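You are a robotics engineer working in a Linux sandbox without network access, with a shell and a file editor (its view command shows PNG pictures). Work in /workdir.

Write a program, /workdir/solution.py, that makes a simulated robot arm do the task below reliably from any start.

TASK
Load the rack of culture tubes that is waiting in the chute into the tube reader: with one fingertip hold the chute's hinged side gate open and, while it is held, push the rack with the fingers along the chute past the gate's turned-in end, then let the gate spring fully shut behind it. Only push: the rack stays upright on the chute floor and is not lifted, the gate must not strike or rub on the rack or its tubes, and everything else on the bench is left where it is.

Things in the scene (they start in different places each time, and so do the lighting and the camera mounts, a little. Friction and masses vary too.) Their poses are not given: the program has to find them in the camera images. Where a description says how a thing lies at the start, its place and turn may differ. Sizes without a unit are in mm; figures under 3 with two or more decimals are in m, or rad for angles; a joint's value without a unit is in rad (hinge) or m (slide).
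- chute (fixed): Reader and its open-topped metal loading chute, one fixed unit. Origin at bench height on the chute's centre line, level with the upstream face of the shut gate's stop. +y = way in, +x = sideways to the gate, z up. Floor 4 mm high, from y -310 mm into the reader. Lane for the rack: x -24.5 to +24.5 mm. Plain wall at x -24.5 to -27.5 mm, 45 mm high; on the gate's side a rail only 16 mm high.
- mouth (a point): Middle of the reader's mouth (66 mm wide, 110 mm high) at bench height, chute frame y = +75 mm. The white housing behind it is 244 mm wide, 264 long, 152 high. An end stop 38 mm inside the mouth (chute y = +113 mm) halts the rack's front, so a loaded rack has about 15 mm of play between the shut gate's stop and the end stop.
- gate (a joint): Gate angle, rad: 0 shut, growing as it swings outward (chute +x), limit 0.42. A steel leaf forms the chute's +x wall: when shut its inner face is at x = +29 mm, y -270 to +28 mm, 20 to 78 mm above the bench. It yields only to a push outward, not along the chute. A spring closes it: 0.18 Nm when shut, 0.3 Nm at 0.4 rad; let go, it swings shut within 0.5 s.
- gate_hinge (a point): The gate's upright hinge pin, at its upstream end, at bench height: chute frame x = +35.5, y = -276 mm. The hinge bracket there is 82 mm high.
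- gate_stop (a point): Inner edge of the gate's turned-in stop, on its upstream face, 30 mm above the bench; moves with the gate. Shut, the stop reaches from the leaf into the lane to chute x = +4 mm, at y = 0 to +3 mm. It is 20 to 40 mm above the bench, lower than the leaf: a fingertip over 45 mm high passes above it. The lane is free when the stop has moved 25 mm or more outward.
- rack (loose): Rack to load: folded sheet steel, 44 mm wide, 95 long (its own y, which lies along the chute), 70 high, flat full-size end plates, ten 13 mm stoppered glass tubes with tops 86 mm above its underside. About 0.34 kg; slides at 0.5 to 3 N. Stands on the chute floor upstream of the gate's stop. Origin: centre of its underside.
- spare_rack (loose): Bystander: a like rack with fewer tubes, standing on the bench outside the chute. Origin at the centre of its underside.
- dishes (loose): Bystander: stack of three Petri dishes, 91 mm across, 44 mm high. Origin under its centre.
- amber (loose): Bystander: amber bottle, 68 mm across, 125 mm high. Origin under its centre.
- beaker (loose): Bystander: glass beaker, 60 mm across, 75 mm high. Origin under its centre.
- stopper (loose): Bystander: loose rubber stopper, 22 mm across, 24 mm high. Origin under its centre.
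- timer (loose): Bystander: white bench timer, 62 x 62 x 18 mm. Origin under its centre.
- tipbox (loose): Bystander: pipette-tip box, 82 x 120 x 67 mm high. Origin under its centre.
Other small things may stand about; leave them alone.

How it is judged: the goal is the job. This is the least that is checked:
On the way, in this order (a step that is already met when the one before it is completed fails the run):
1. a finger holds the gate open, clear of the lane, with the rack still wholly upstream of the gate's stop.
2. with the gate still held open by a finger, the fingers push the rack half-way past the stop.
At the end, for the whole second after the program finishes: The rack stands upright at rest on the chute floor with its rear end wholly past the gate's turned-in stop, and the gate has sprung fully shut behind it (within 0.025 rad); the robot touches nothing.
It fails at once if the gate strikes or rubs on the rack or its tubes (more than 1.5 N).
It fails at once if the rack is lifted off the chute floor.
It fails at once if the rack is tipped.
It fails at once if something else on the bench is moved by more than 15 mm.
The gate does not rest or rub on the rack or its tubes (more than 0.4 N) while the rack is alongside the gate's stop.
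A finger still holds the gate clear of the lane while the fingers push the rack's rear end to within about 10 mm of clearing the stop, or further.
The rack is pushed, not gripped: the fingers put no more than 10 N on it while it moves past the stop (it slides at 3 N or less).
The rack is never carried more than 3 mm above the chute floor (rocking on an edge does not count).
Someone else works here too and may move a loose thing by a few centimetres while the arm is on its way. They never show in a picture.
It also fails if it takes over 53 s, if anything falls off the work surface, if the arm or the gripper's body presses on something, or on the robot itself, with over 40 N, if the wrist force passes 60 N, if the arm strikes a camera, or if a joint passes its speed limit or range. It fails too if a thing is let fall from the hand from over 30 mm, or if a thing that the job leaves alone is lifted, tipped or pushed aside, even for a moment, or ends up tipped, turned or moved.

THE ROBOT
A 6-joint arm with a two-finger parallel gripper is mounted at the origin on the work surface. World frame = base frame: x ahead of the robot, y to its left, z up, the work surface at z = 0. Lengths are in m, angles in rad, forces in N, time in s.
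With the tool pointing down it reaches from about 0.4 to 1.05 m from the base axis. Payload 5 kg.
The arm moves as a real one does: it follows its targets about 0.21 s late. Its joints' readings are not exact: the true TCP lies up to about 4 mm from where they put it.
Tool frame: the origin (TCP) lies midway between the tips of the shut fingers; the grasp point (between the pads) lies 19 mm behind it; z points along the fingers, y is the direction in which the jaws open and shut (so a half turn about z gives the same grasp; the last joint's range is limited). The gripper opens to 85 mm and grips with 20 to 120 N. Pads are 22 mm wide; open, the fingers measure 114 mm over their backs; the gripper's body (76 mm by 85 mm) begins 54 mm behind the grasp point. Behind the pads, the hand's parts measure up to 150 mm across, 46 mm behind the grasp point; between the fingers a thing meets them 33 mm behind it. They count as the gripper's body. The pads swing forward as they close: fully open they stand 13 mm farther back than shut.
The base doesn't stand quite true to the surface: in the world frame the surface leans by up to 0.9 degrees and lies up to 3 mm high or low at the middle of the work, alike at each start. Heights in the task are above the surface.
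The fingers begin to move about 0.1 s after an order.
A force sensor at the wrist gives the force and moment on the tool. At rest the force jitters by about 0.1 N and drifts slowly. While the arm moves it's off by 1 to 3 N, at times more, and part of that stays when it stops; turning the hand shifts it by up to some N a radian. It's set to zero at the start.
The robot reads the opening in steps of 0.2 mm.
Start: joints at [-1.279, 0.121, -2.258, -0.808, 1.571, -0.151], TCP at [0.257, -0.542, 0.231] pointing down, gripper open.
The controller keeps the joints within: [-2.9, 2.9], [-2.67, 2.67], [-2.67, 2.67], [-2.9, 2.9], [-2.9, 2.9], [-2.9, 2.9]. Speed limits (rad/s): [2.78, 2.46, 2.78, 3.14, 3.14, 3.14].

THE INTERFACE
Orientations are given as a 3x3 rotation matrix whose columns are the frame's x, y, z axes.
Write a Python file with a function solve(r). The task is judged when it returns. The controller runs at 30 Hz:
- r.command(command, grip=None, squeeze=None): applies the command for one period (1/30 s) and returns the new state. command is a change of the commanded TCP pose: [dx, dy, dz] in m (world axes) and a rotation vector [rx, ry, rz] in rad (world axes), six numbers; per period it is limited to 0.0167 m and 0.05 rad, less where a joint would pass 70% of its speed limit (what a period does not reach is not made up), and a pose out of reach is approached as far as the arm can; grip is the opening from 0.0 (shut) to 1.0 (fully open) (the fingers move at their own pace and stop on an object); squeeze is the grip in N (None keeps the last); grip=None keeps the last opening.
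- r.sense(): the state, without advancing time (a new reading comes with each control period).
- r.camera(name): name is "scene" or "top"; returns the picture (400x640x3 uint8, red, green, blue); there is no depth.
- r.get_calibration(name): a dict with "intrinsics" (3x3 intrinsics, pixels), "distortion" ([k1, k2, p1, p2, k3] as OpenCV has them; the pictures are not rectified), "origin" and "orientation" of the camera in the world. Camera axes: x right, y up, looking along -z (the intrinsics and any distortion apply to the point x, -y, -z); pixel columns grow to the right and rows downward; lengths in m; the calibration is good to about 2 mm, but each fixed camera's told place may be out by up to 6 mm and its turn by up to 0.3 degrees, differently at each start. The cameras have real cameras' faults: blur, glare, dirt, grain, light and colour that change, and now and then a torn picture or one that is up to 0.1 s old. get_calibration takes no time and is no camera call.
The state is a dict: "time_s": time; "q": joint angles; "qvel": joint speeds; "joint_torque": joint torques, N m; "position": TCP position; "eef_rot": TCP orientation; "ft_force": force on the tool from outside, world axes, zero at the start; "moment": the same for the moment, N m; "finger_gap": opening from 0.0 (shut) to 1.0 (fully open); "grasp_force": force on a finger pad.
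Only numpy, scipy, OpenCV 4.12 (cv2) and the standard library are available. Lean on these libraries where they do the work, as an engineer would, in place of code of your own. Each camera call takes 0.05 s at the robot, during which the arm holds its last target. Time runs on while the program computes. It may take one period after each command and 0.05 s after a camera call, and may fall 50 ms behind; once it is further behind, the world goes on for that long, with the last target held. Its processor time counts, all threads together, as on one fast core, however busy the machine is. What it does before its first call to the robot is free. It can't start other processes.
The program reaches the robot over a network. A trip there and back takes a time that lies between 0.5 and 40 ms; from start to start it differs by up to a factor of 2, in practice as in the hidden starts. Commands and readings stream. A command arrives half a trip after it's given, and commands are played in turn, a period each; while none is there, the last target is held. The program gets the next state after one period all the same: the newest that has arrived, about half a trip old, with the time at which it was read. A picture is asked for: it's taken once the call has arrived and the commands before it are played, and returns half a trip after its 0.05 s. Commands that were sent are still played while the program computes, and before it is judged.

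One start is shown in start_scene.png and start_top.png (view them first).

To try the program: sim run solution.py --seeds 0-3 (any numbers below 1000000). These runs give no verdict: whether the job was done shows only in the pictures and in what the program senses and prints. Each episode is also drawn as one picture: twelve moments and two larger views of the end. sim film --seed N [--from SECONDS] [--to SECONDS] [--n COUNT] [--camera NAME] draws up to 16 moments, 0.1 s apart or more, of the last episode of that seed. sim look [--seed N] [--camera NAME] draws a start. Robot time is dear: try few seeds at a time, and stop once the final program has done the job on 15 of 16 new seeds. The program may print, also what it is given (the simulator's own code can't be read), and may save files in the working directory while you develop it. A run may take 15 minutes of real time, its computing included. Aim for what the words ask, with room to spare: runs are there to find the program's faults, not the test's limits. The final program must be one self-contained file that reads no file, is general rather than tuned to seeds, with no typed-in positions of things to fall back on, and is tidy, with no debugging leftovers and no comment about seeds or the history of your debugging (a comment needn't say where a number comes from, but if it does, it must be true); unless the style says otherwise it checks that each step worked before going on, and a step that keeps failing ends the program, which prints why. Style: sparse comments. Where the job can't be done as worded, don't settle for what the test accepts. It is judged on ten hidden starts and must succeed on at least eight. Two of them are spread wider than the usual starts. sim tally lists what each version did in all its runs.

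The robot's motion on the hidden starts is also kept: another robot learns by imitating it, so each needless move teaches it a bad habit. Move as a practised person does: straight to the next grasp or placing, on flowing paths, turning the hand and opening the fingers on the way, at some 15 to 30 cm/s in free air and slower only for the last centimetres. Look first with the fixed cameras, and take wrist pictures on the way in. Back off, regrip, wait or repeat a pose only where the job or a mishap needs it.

View /workdir/start_scene.png

View /workdir/start_top.png

```bash
cd /workdir; ls -la; sim --help; nproc; python3 -V
```

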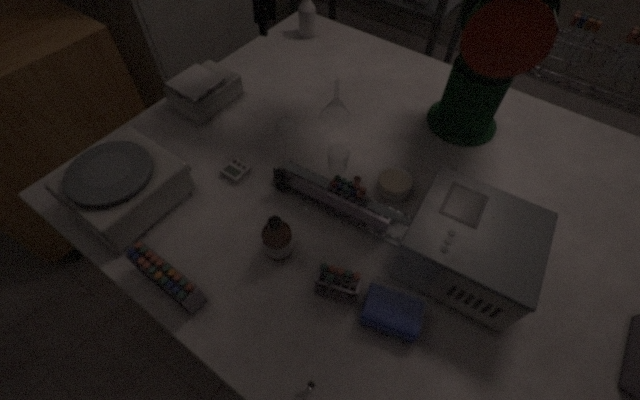

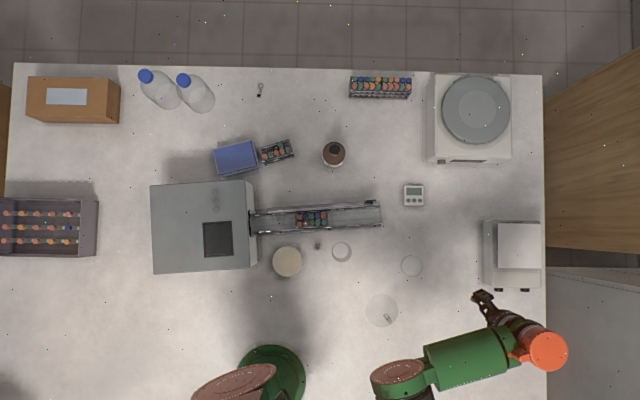

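```text
total 620
drwxr-xr-x  3 agent agent   4096 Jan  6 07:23 .
drwxr-xr-x 23 root  root    4096 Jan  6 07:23 ..
drwxr-xr-x  2 agent agent   4096 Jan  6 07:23 pics
-rw-r--r--  1 agent agent 351893 Jan  1  1970 start_scene.png
-rw-r--r--  1 agent agent 267585 Jan  1  1970 start_top.png
usage: sim [-h] {run,look,film,tally} ...

positional arguments:
  {run,look,film,tally}

options:
  -h, --help            show this help message and exit
4
Python 3.13.15
```

```bash
cd /workdir; for c in run look film tally; do sim $c --help; done; ls pics; for s in 0 1 2 3; do sim look --seed $s; done; python3 -c "import matplotlib" ; pip list 2>/dev/null
```

```text
usage: sim run [-h] [--seeds SEEDS] [--film] program

positional arguments:
  program

options:
  -h, --help     show this help message and exit
  --seeds SEEDS
  --film
usage: sim look [-h] [--seed SEED] [--camera CAMERA]

options:
  -h, --help       show this help message and exit
  --seed SEED
  --camera CAMERA
usage: sim film [-h] [--seed SEED] [--from START] [--to STOP] [--n N]
                [--camera CAMERA]

options:
  -h, --help       show this help message and exit
  --seed SEED
  --from START
  --to STOP
  --n N
  --camera CAMERA
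usage: sim tally [-h] [program]

positional arguments:
  program

options:
  -h, --help  show this help message and exit
picture: /workdir/pics/look_1.png
picture: /workdir/pics/look_2.png
picture: /workdir/pics/look_3.png
picture: /workdir/pics/look_4.png
Traceback (most recent call last):
  File "<string>", line 1, in <module>
    import matplotlib
ModuleNotFoundError: No module named 'matplotlib'
```

View /workdir/pics/look_1.png

View /workdir/pics/look_2.png

```bash
cd /workdir; python3 -c "
import cv2
print(cv2.imread('pics/look_1.png').shape)
a=cv2.imread('start_top.png')[160:290,200:420]; b=cv2.imread('start_scene.png')[140:270,250:470]
b=cv2.convertScaleAbs(b,alpha=2.5)
cv2.imwrite('z.png',cv2.resize(cv2.vconcat([a,b]),None,fx=5,fy=5,interpolation=cv2.INTER_CUBIC))"
```

View /workdir/z.png

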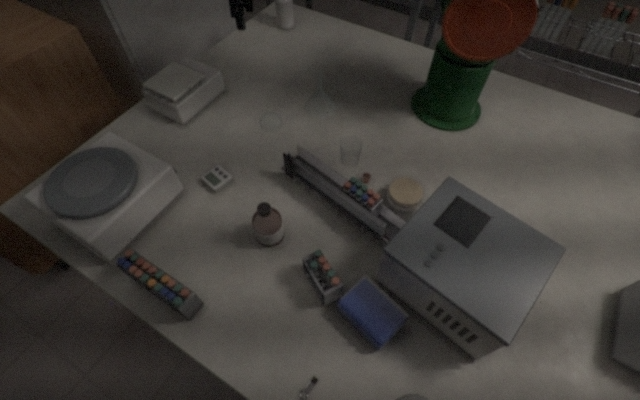

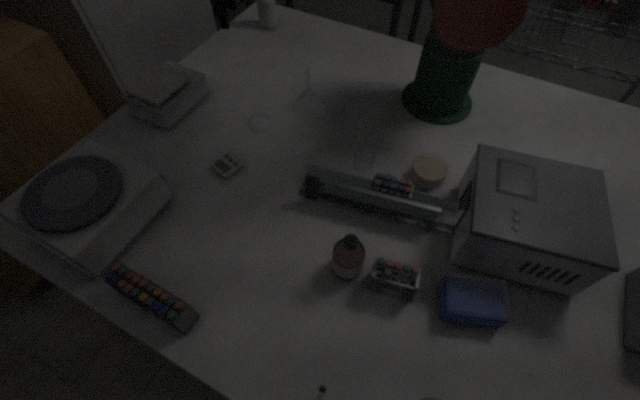

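```text
(400, 640, 3)
```

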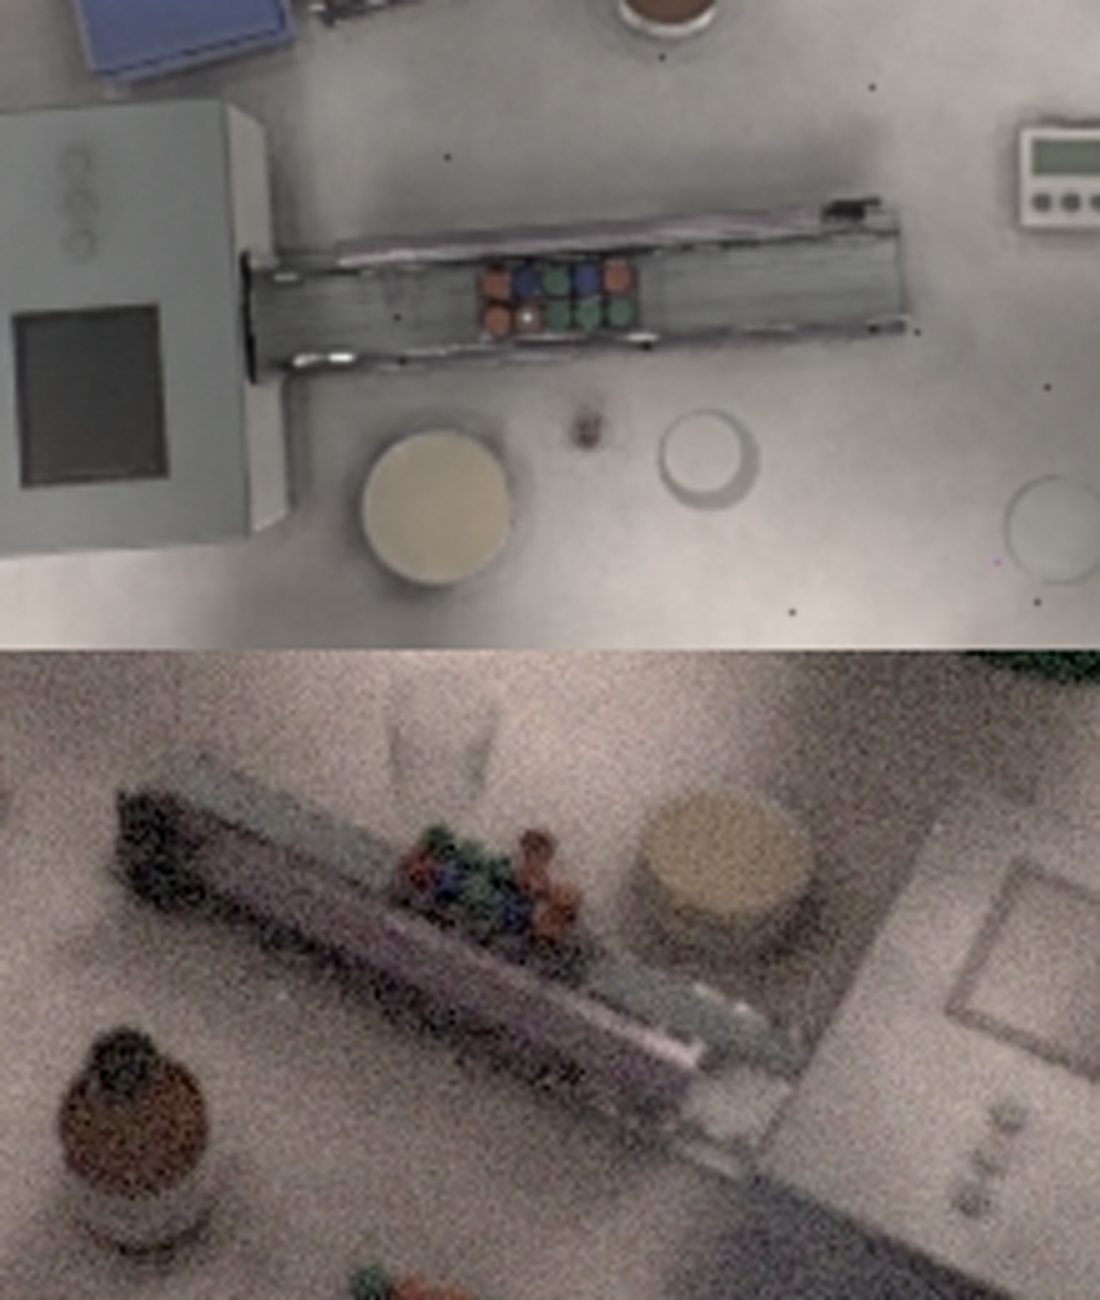

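```bash
cd /workdir; mkdir -p data; cat > grab.py <<'E'
import numpy as np, pickle, os, time
def solve(r):
    d={'cal':{c:r.get_calibration(c) for c in('top','scene')},'s':r.sense()}
    for c in('top','scene'): d[c]=[r.camera(c) for _ in range(3)]
    tag='%.4f'%d['cal']['top']['origin'][0]
    pickle.dump(d,open('/workdir/data/g_%d.pkl'%time.time_ns(),'wb'))
    print(d['cal'],d['s'],r.sense()['time_s'])
E
time sim run grab.py --seeds 0-1; ls data
```

```text
seed 0: ran (1.63 s)
  peaks (forces smoothed over 0.04 s; joint_speed as a share of its limit): {'wrist_N': 0.03, 'joint_speed': 0.0}
  printed:
    {'top': {'intrinsics': array([[391.97,   0.  , 324.31],
           [  0.  , 391.51, 203.04],
           [  0.  ,   0.  ,   1.  ]]), 'distortion': array([-5.293e-02,  5.821e-02,  7.000e-05,  2.400e-04, -1.911e-02]), 'origin': array([ 0.45149531, -0.14974072,  1.19052449]), 'orientation': array([[-0.00736071,  0.99662684, -0.08173592],
           [-0.99997235, -0.00724973,  0.00165446],
           [ 0.00105631,  0.08174584,  0.99665265]])}, 'scene': {'intrinsics': array([[358.16666667,   0.        , 320.33333333],
           [  0.        , 358.        , 199.83333333],
           [  0.        ,   0.        ,   1.        ]]), 'distortion': array([-0.028 ,  0.0185,  0.    ,  0.    ,  0.    ]), 'origin': array([0.95347919, 0.11697792, 0.77915473]), 'orientation': array([[-0.52087508, -0.70665721,  0.47887862],
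           [ 0.85361611, -0.43470407,  0.28700508],
           [ 0.00535628,  0.55827229,  0.8296405 ]])}} {'time_s': 0.0, 'q': array([-1.27910705,  0.12126884, -2.25807379, -0.80800093,  1.57080013,
           -0.15112378]), 'qvel': array([ 0.00033025, -0.00034861, -0.0008012 , -0.00014748, -0.00071261,
            0.00017218]), 'joint_torque': array([-2.11306769e-01, -5.29286834e+01,  3.95479102e+01, -8.35481966e+00,
           -2.11410716e-03,  1.67569902e-03]), 'position': array([ 0.25703802, -0.54205728,  0.23106555]), 'eef_rot': array([[ 4.28482846e-01, -9.03549903e-01, -1.53191750e-04],
           [-9.03549755e-01, -4.28482865e-01,  5.23432404e-04],
           [-5.38587338e-04, -8.58654379e-05, -9.99999851e-01]]), 'ft_force': array([0., 0., 0.]), 'moment': array([-7.78044315e-05, -1.09473321e-03,  6.62215502e-04]), 'grasp_force': 0.0, 'finger_gap': 1.0007142857142857} 0.3333
seed 1: ran (1.62 s)
  peaks (forces smoothed over 0.04 s; joint_speed as a share of its limit): {'wrist_N': 0.03, 'joint_speed': 0.0}
  printed:
    {'top': {'intrinsics': array([[391.97,   0.  , 324.31],
           [  0.  , 391.51, 203.04],
           [  0.  ,   0.  ,   1.  ]]), 'distortion': array([-5.293e-02,  5.821e-02,  7.000e-05,  2.400e-04, -1.911e-02]), 'origin': array([ 0.43387501, -0.13918932,  1.21149901]), 'orientation': array([[-0.02011346,  0.99560019, -0.09151889],
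           [-0.99979128, -0.02035699, -0.00172816],
           [-0.00358361,  0.09146503,  0.99580184]])}, 'scene': {'intrinsics': array([[358.16666667,   0.        , 320.33333333],
           [  0.        , 358.        , 199.83333333],
           [  0.        ,   0.        ,   1.        ]]), 'distortion': array([-0.028 ,  0.0185,  0.    ,  0.    ,  0.    ]), 'origin': array([0.95648129, 0.09560279, 0.74077439]), 'orientation': array([[-0.46981723, -0.7276334 ,  0.49982137],
           [ 0.88275406, -0.38989869,  0.26215317],
           [ 0.00412829,  0.56438342,  0.82550246]])}} {'time_s': 0.0, 'q': array([-1.27909602,  0.12127895, -2.25808918, -0.80801191,  1.57080325,
           -0.1510946 ]), 'qvel': array([-3.03272688e-04,  9.79848174e-05, -6.66079841e-04,  1.95676447e-04,
            1.05028607e-03,  9.71543053e-04]), 'joint_torque': array([-2.10391727e-01, -5.29342167e+01,  3.95499986e+01, -8.35419301e+00,
            2.54874258e-03,  3.91730135e-03]), 'position': array([ 0.25704273, -0.54204771,  0.23105403]), 'eef_rot': array([[ 4.28466446e-01, -9.03557680e-01, -1.54386774e-04],
           [-9.03557524e-01, -4.28466464e-01,  5.38227834e-04],
           [-5.52469448e-04, -9.11152356e-05, -9.99999843e-01]]), 'ft_force': array([0., 0., 0.]), 'moment': array([0.01268858, 0.00845857, 0.0047812 ]), 'grasp_force': 0.0, 'finger_gap': 1.0007142857142857} 0.325
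2 run
g_1799220447546803118.pkl
g_1799220448022859014.pkl

real	0m30.656s
user	0m0.068s
sys	0m0.009s
```

```bash
cd /workdir; sim run grab.py --seeds 2-13 >/dev/null; cat > common.py <<'E'
import numpy as np, cv2, pickle, glob
def load(): return [pickle.load(open(f,'rb')) for f in sorted(glob.glob('/workdir/data/g_*.pkl'))]
def proj(cal,P):
    P=np.asarray(P,float); c=((P.reshape(-1,3)-cal['origin'])@cal['orientation'])*[1,-1,-1]
    return cv2.projectPoints(c,np.zeros(3),np.zeros(3),cal['intrinsics'],cal['distortion'])[0].reshape(P.shape[:-1]+(2,))
E
python3 -c "
from common import *
D=load();print(len(D))
for d in D: print(d['cal']['top']['origin'].round(3),d['cal']['scene']['origin'].round(3))
t=[cv2.resize(d['top'][0][90:330,110:460,::-1],None,fx=1.4,fy=1.4,interpolation=cv2.INTER_CUBIC) for d in D]+[np.zeros((336,490,3),np.uint8)]*2
cv2.imwrite('z.png',cv2.vconcat([cv2.hconcat(t[i:i+4]) for i in range(0,16,4)]))
t=[cv2.convertScaleAbs(cv2.resize(d['scene'][0][110:350,220:570,::-1],None,fx=1.4,fy=1.4,interpolation=cv2.INTER_CUBIC),alpha=1.8) for d in D]+[np.zeros((336,490,3),np.uint8)]*2
cv2.imwrite('z2.png',cv2.vconcat([cv2.hconcat(t[i:i+4]) for i in range(0,16,4)]))
"
```

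View /workdir/z.png

View /workdir/z2.png

```text
14
[ 0.451 -0.15   1.191] [0.953 0.117 0.779]
[ 0.434 -0.139  1.211] [0.956 0.096 0.741]
[ 0.445 -0.122  1.217] [0.973 0.123 0.765]
[ 0.458 -0.139  1.218] [0.972 0.108 0.766]
[ 0.444 -0.127  1.203] [0.96  0.105 0.765]
[ 0.435 -0.152  1.215] [0.97  0.133 0.766]
[ 0.431 -0.149  1.195] [0.948 0.1   0.74 ]
[ 0.471 -0.153  1.205] [0.955 0.111 0.772]
[ 0.466 -0.131  1.208] [0.987 0.116 0.74 ]
[ 0.444 -0.14   1.216] [0.961 0.124 0.752]
[ 0.471 -0.149  1.222] [0.957 0.122 0.763]
[ 0.441 -0.147  1.222] [0.948 0.133 0.764]
[ 0.453 -0.133  1.205] [0.96  0.123 0.775]
[ 0.468 -0.142  1.218] [0.978 0.118 0.769]
```

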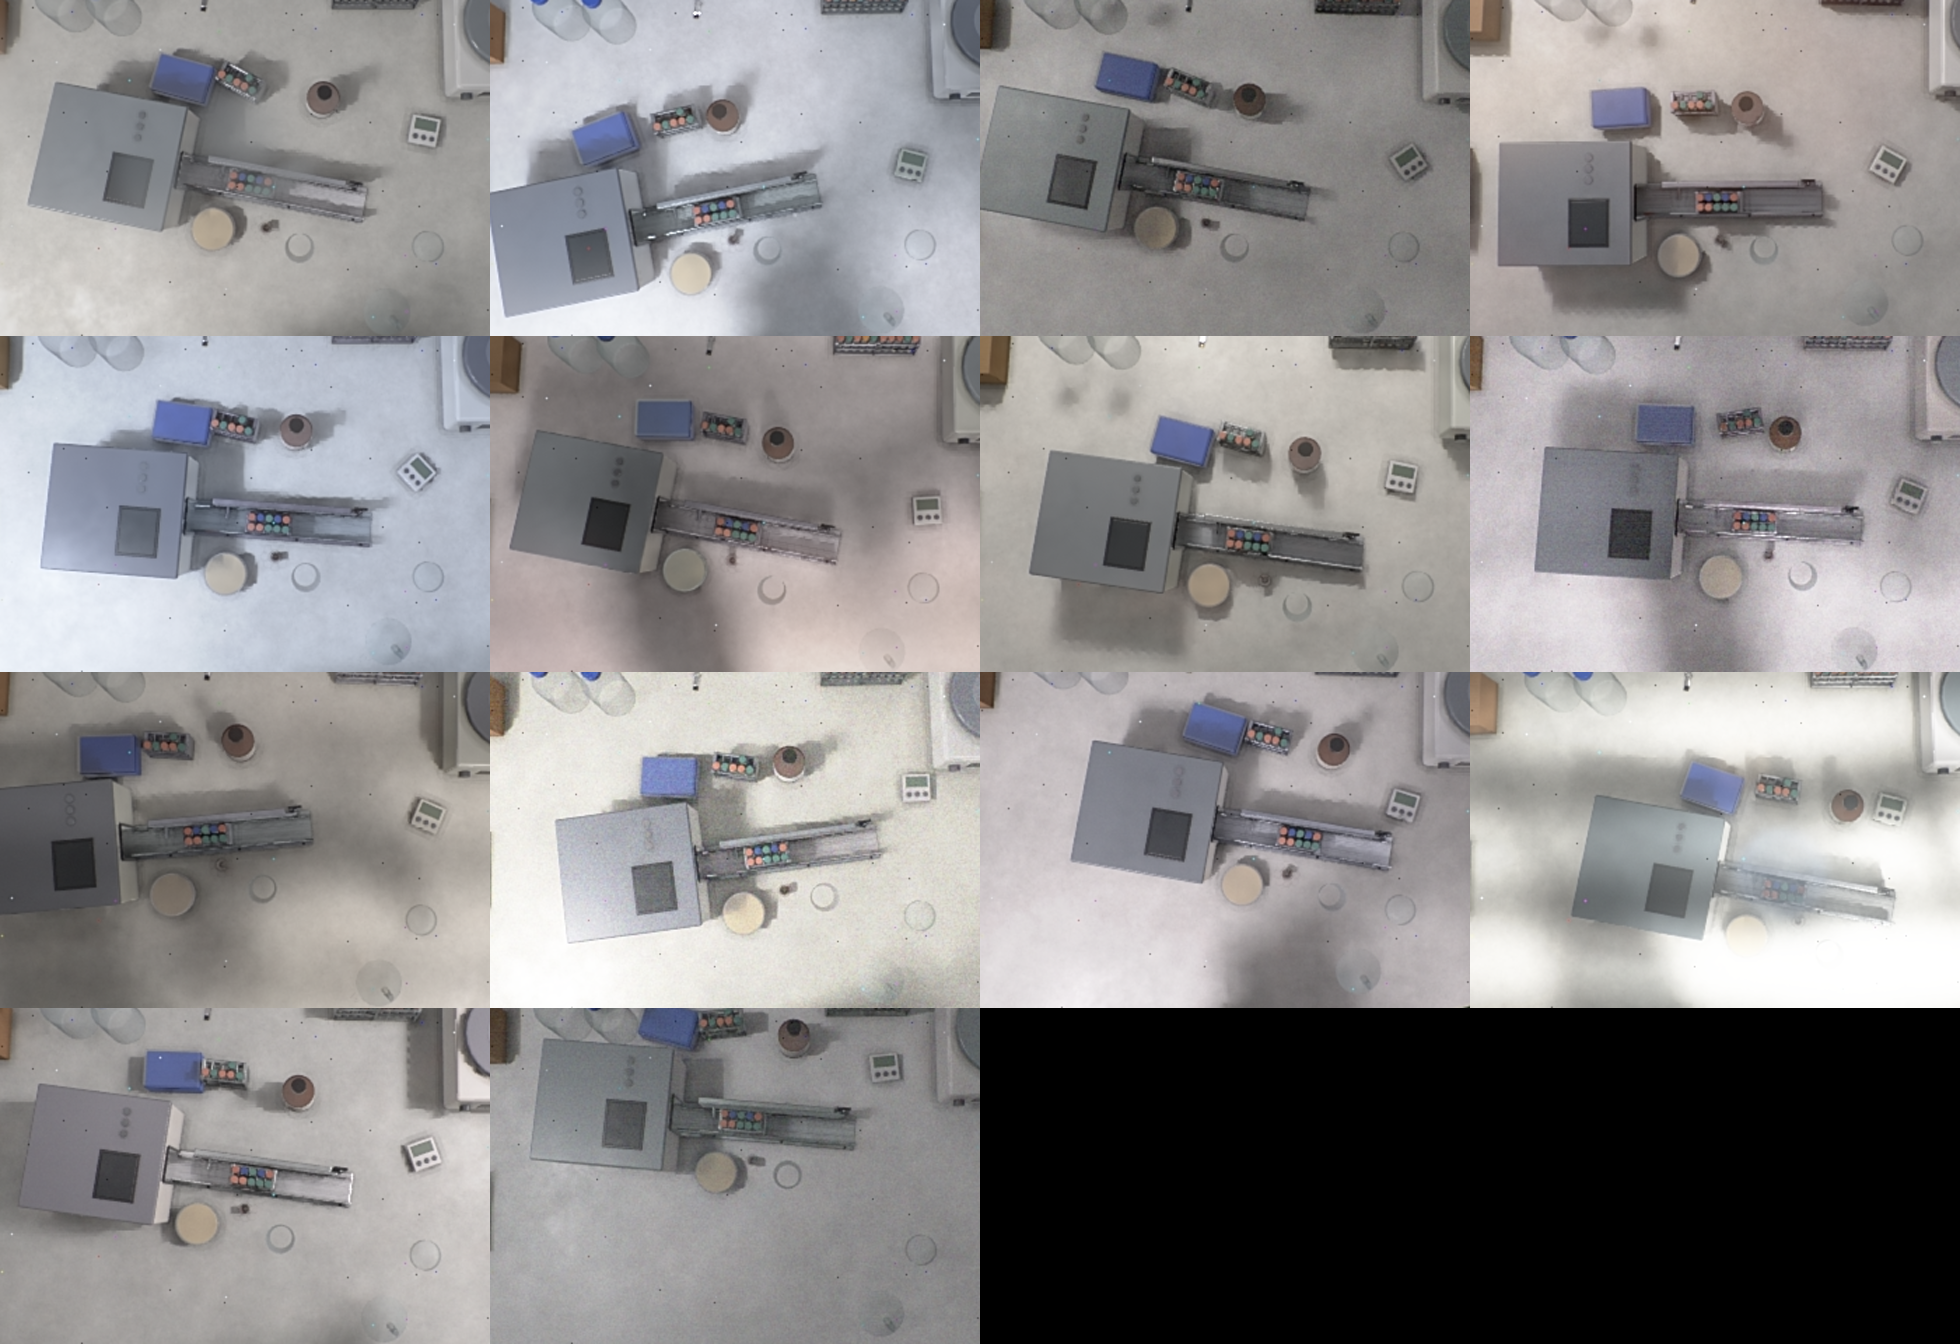

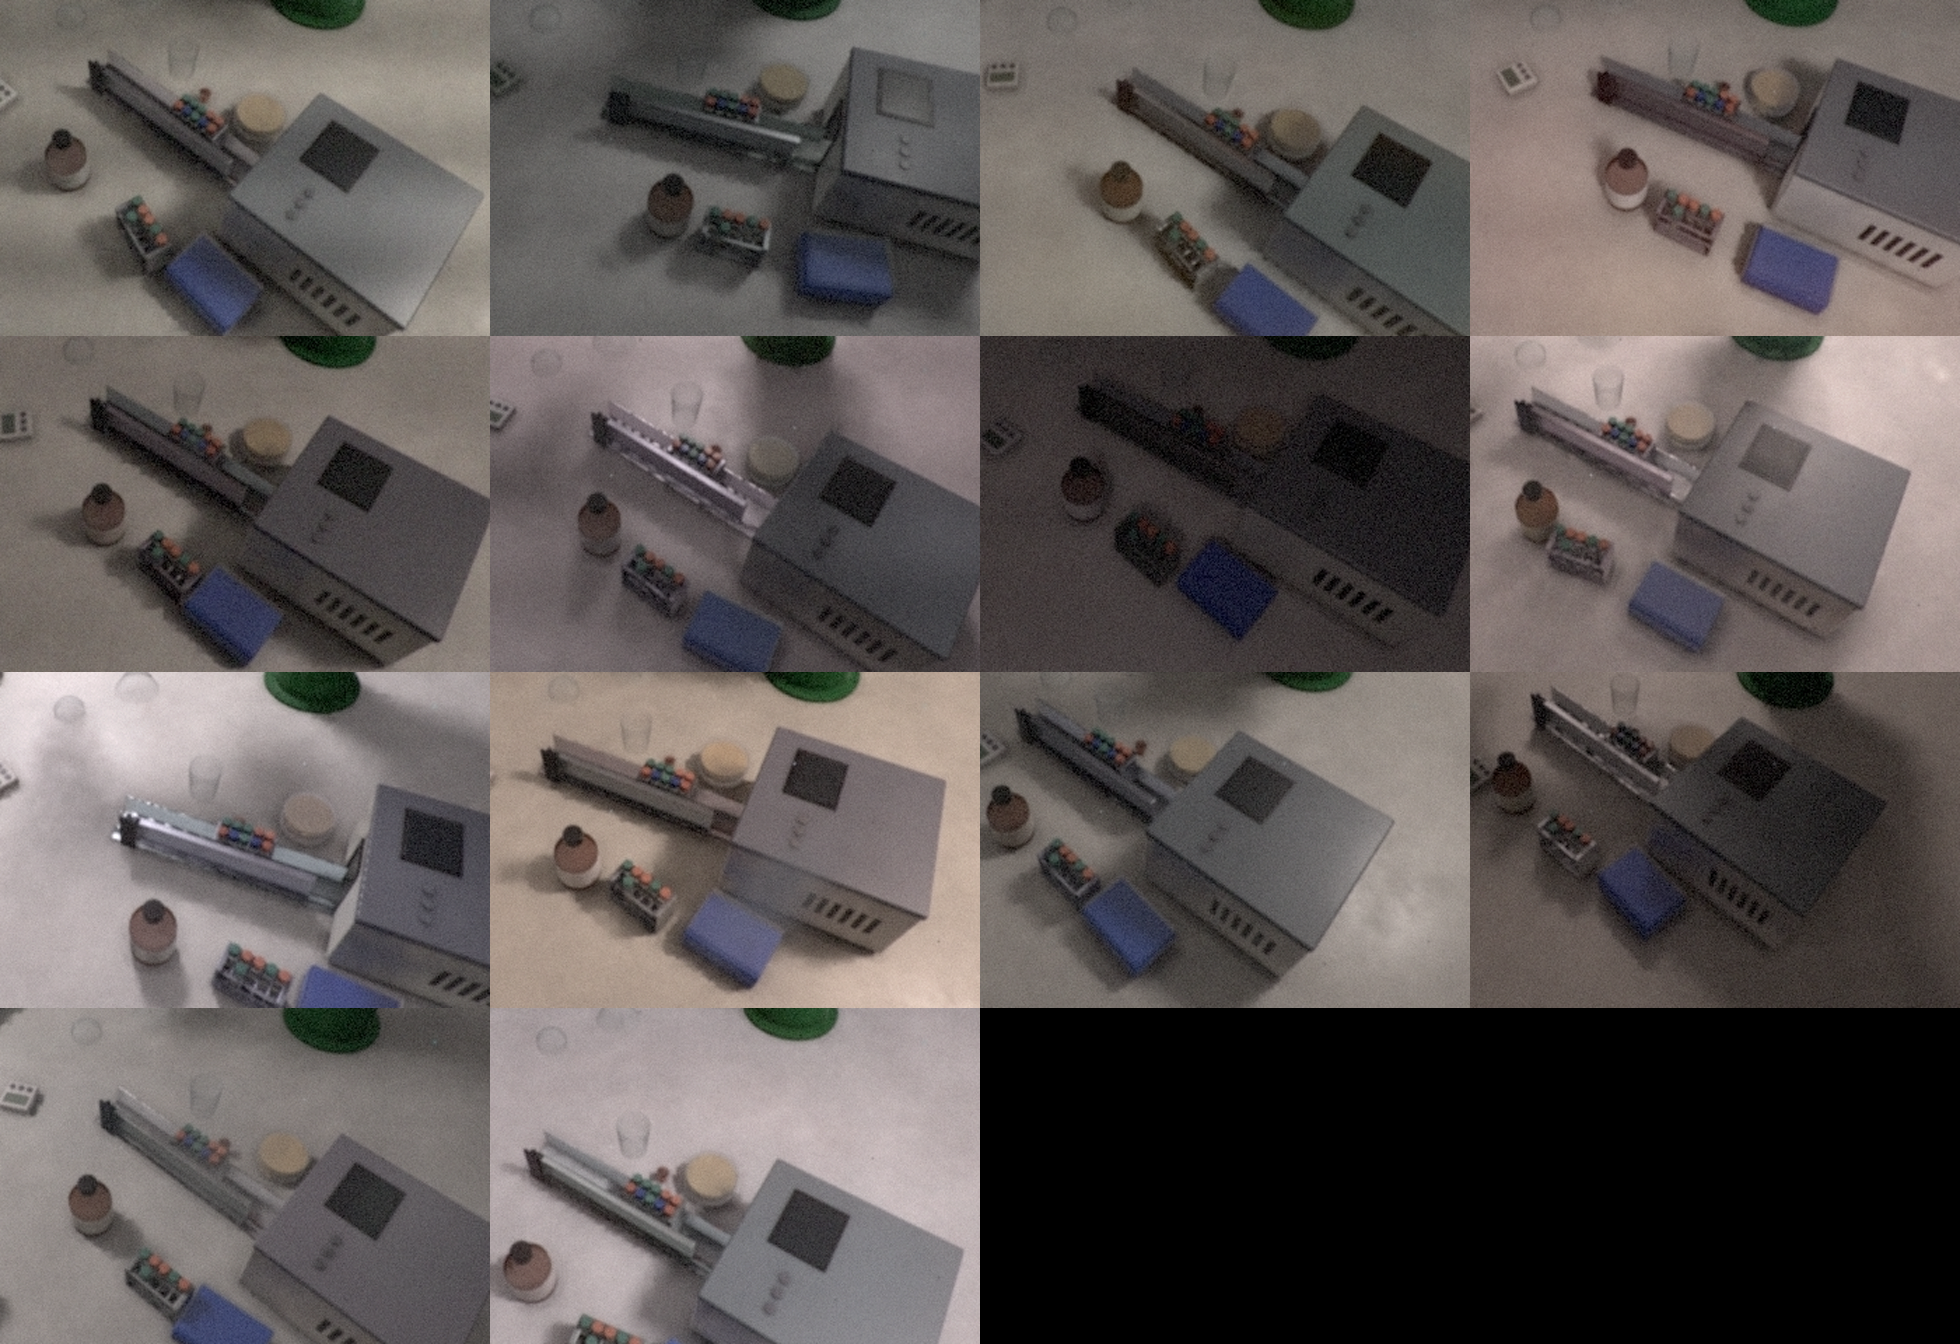

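```bash
cd /workdir; cat > vis.py <<'E'
import numpy as np, cv2
from scipy.optimize import least_squares
from scipy.ndimage import map_coordinates
cv2.setNumThreads(1)
def rot_z(a):
    c,s=np.cos(a),np.sin(a); return np.array([[c,-s,0],[s,c,0],[0,0,1.]])
def project(cal,P):
    c=(P-cal['origin'])@cal['orientation']
    x,y=-c[...,0]/c[...,2],c[...,1]/c[...,2]
    k1,k2,p1,p2,k3=cal['distortion']; q=x*x+y*y; f=1+q*(k1+q*(k2+q*k3)); K=cal['intrinsics']
    return np.stack([K[0,0]*(x*f+2*p1*x*y+p2*(q+2*x*x))+K[0,2],K[1,1]*(y*f+p1*(q+2*y*y)+2*p2*x*y)+K[1,2]],-1)
def sample(img,uv):
    return cv2.remap(img,uv.astype(np.float32),None,cv2.INTER_LINEAR,borderMode=cv2.BORDER_REPLICATE)
def to_world(pose,P): return P@rot_z(pose[3]).T+pose[:3]
def logim(ims):
    return cv2.GaussianBlur(np.log(np.median(ims,0).astype(np.float32).mean(2)+8),(0,0),.7)
def coarse(cal,g):
    res=.004;n=300;ctr=np.array([.65,0])
    a=(np.arange(n)-(n-1)/2)*res
    X,Y=np.meshgrid(a+ctr[0],a+ctr[1])
    flat=sample(g,project(cal,np.dstack([X,Y,X*0+.152])))
    w,l=61,66; out=[]
    for deg in range(0,180,2):
        M=cv2.getRotationMatrix2D(((n-1)/2,(n-1)/2),deg,1)
        f=cv2.warpAffine(flat,M,(n,n),borderMode=cv2.BORDER_REPLICATE)
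        gx=np.clip(cv2.Sobel(f,-1,1,0)/8,-.03,.03);gy=np.clip(cv2.Sobel(f,-1,0,1)/8,-.03,.03)
        ex=np.sqrt(abs(cv2.blur(gx,(1,l))));ey=np.sqrt(abs(cv2.blur(gy,(w,1))))
        s=np.roll(ex,30,1)+np.roll(ex,-31,1)+np.roll(ey,33,0)+np.roll(ey,-33,0)
        _,v,_,(i,j)=cv2.minMaxLoc(s)
        c=rot_z(np.radians(deg))[:2,:2]@[a[i]+res/2,a[j]]+ctr
        out.append((v,*c,np.radians(deg)))
    return sorted(out)[::-1]
def edges(segs,step=.006):
    P=[];T=[];I=[]
    for k,(a,b) in enumerate(segs):
        a,b=np.array(a)/1e3,np.array(b)/1e3;L=np.linalg.norm(b-a);n=int(L/step)
        P.append(a+(b-a)*np.linspace(.05,.95,n)[:,None]);T.append(np.tile((b-a)/L,(n,1)));I+=[k]*n
    return np.vstack(P),np.vstack(T),np.array(I)
c=[(-122,75,152),(122,75,152),(122,339,152),(-122,339,152)]
LID=edges([(c[i],c[(i+1)%4]) for i in range(4)])
def refine(cal,g,pose,E=LID,spans=(4,2.5,1.5)):
    P,T,I=E;pose=np.array(pose)
    for span in spans:
        uv=project(cal,to_world(pose,P));t=project(cal,to_world(pose,P+T*1e-3))-uv
        N=t[:,::-1]*[1,-1]/np.linalg.norm(t,axis=1)[:,None]
        o=np.arange(-span,span+.01,.125)
        S=uv[:,None]+o[None,:,None]*N[:,None]
        G=sample(g,S+.6*N[:,None])-sample(g,S-.6*N[:,None])
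        G=abs(cv2.blur(G,(1,5)))
        k=G.argmax(1);w=np.sqrt(np.minimum(G.max(1),.1)/.1)*((k>0)&(k<len(o)-1));tgt=S[np.arange(len(k)),k]
        f=lambda p:w*((project(cal,to_world(p,P))-tgt)*N).sum(1)
        r=least_squares(f,pose,loss='cauchy',f_scale=.4,x_scale=[1,1,1,5],max_nfev=10);pose=r.x
    return pose,np.median(abs(r.fun))
def rect(cal,img,pose,z,xs,ys):
    Y,X=np.meshgrid(ys,xs)
    return sample(img,project(cal,to_world(pose,np.dstack([X,Y,X*0+z]))))
E
cat > t1.py <<'E'
from common import *; from vis import *; import time
D=load();PP=[]
for d in D:
    t=time.time();g=logim(d['top']);c=coarse(d['cal']['top'],g);t1=time.time()
    v,x,y,a=c[0]; a=(a+np.pi/2)%np.pi-np.pi/2
    p=np.r_[np.array([x,y,0])-rot_z(a)@[0,.207,0],a]
    p,e=refine(d['cal']['top'],g,p); q,e2=refine(d['cal']['scene'],logim(d['scene']),p,spans=(7,4,2.5,1.5))
    print(round(v,2),(p*1e3).round(1),round(e,2),((q-p)*1e3).round(1),round(e2,2),round(t1-t,2),round(time.time()-t1,2));PP.append((p,q))
pickle.dump(PP,open('data/poses.pkl','wb'))
xs=np.arange(-.14,.14,.0005);ys=np.arange(-.34,.36,.0005)
out=[]
for cam,k,z in(('top',0,.078),('top',0,.152),('scene',1,.078)):
    m=np.mean([rect(d['cal'][cam],np.mean(d[cam],0).astype(np.float32)/np.mean(d[cam])*110,p[k],z,xs,ys) for d,p in zip(D,PP)],0)
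    m=np.clip(m*(1.2 if cam=='top' else 1.2),0,255).astype(np.uint8)[::-1,:,::-1].copy()
    for y in range(-300,350,50): cv2.line(m,((y+340)*2,0),((y+340)*2,20),(0,0,255));cv2.putText(m,str(y),((y+340)*2,30),0,.4,(0,0,255))
    for x in range(-120,130,20): cv2.line(m,(0,559-(x+140)*2),(20,559-(x+140)*2),(0,0,255));cv2.putText(m,str(x),(22,559-(x+140)*2),0,.4,(0,0,255))
    out.append(m)
cv2.imwrite('z.png',cv2.vconcat(out))
E
python3 t1.py
```

View /workdir/z.png

```text
0.64 [ 504.9   18.5   -7.2 -194.7] 0.12 [-14.2  -7.3   5.5   6.2] 0.09 0.51 0.18
0.64 [414.4 112.9 -15.9 180.3] 0.08 [ -3.7 -11.1   2.2   1.2] 0.22 0.42 0.16
0.62 [ 783.3 -792.    24.3   -3.2] 0.14 [ -6.3  44.7  26.5 -63.7] 0.09 0.47 0.19
0.62 [430.4  74.5 -13.3  36.3] 0.12 [10.4 -9.  21.3 -0.1] 0.09 0.48 0.17
0.6 [ 776.9 -806.8    9.8   -4.8] 0.01 [ 14.5  55.6  43.  -12.5] 0.18 0.53 0.22
0.68 [ 484.8   64.5   -1.7 -173.6] 0.12 [-8.2  5.3 -4.1  9.4] 0.14 0.5 0.2
0.65 [ 451.1    6.   -16.6 -102.5] 0.04 [ 7.1 -7.3 28.9 -9.4] 0.13 0.53 0.2
0.64 [492.3 -45.   -2.  -46.6] 0.12 [0.9 2.6 2.1 2.1] 0.08 0.49 0.18
0.59 [  574.3  -557.1    -4.8 -1568.7] 0.07 [ -9.2 -28.5 -34.9 -12.6] 0.06 0.5 0.2
0.6 [ 789.3 -808.     4.6    8.5] 0.16 [ -3.3 -18.4 -26.1 -14.6] 0.02 0.53 0.22
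0.63 [ 518.2  -96.8   -0.6 -143.9] 0.12 [-6.3  7.4 -9.1  5. ] 0.14 0.52 0.2
0.58 [ 1021.6    65.5   -22.9 -1568.4] 0.06 [  2.2   4.8  -9.2 -23.6] 0.17 0.48 0.19
0.59 [ 790.7 -768.5  -11.3    2.4] 0.13 [ -3.7   5.8  -9.8 -12.9] 0.09 0.42 0.15
0.66 [641.2  20.8  13.8 -95.6] 0.06 [ -8.8   5.4 -21.6   3.6] 0.21 0.45 0.18
```

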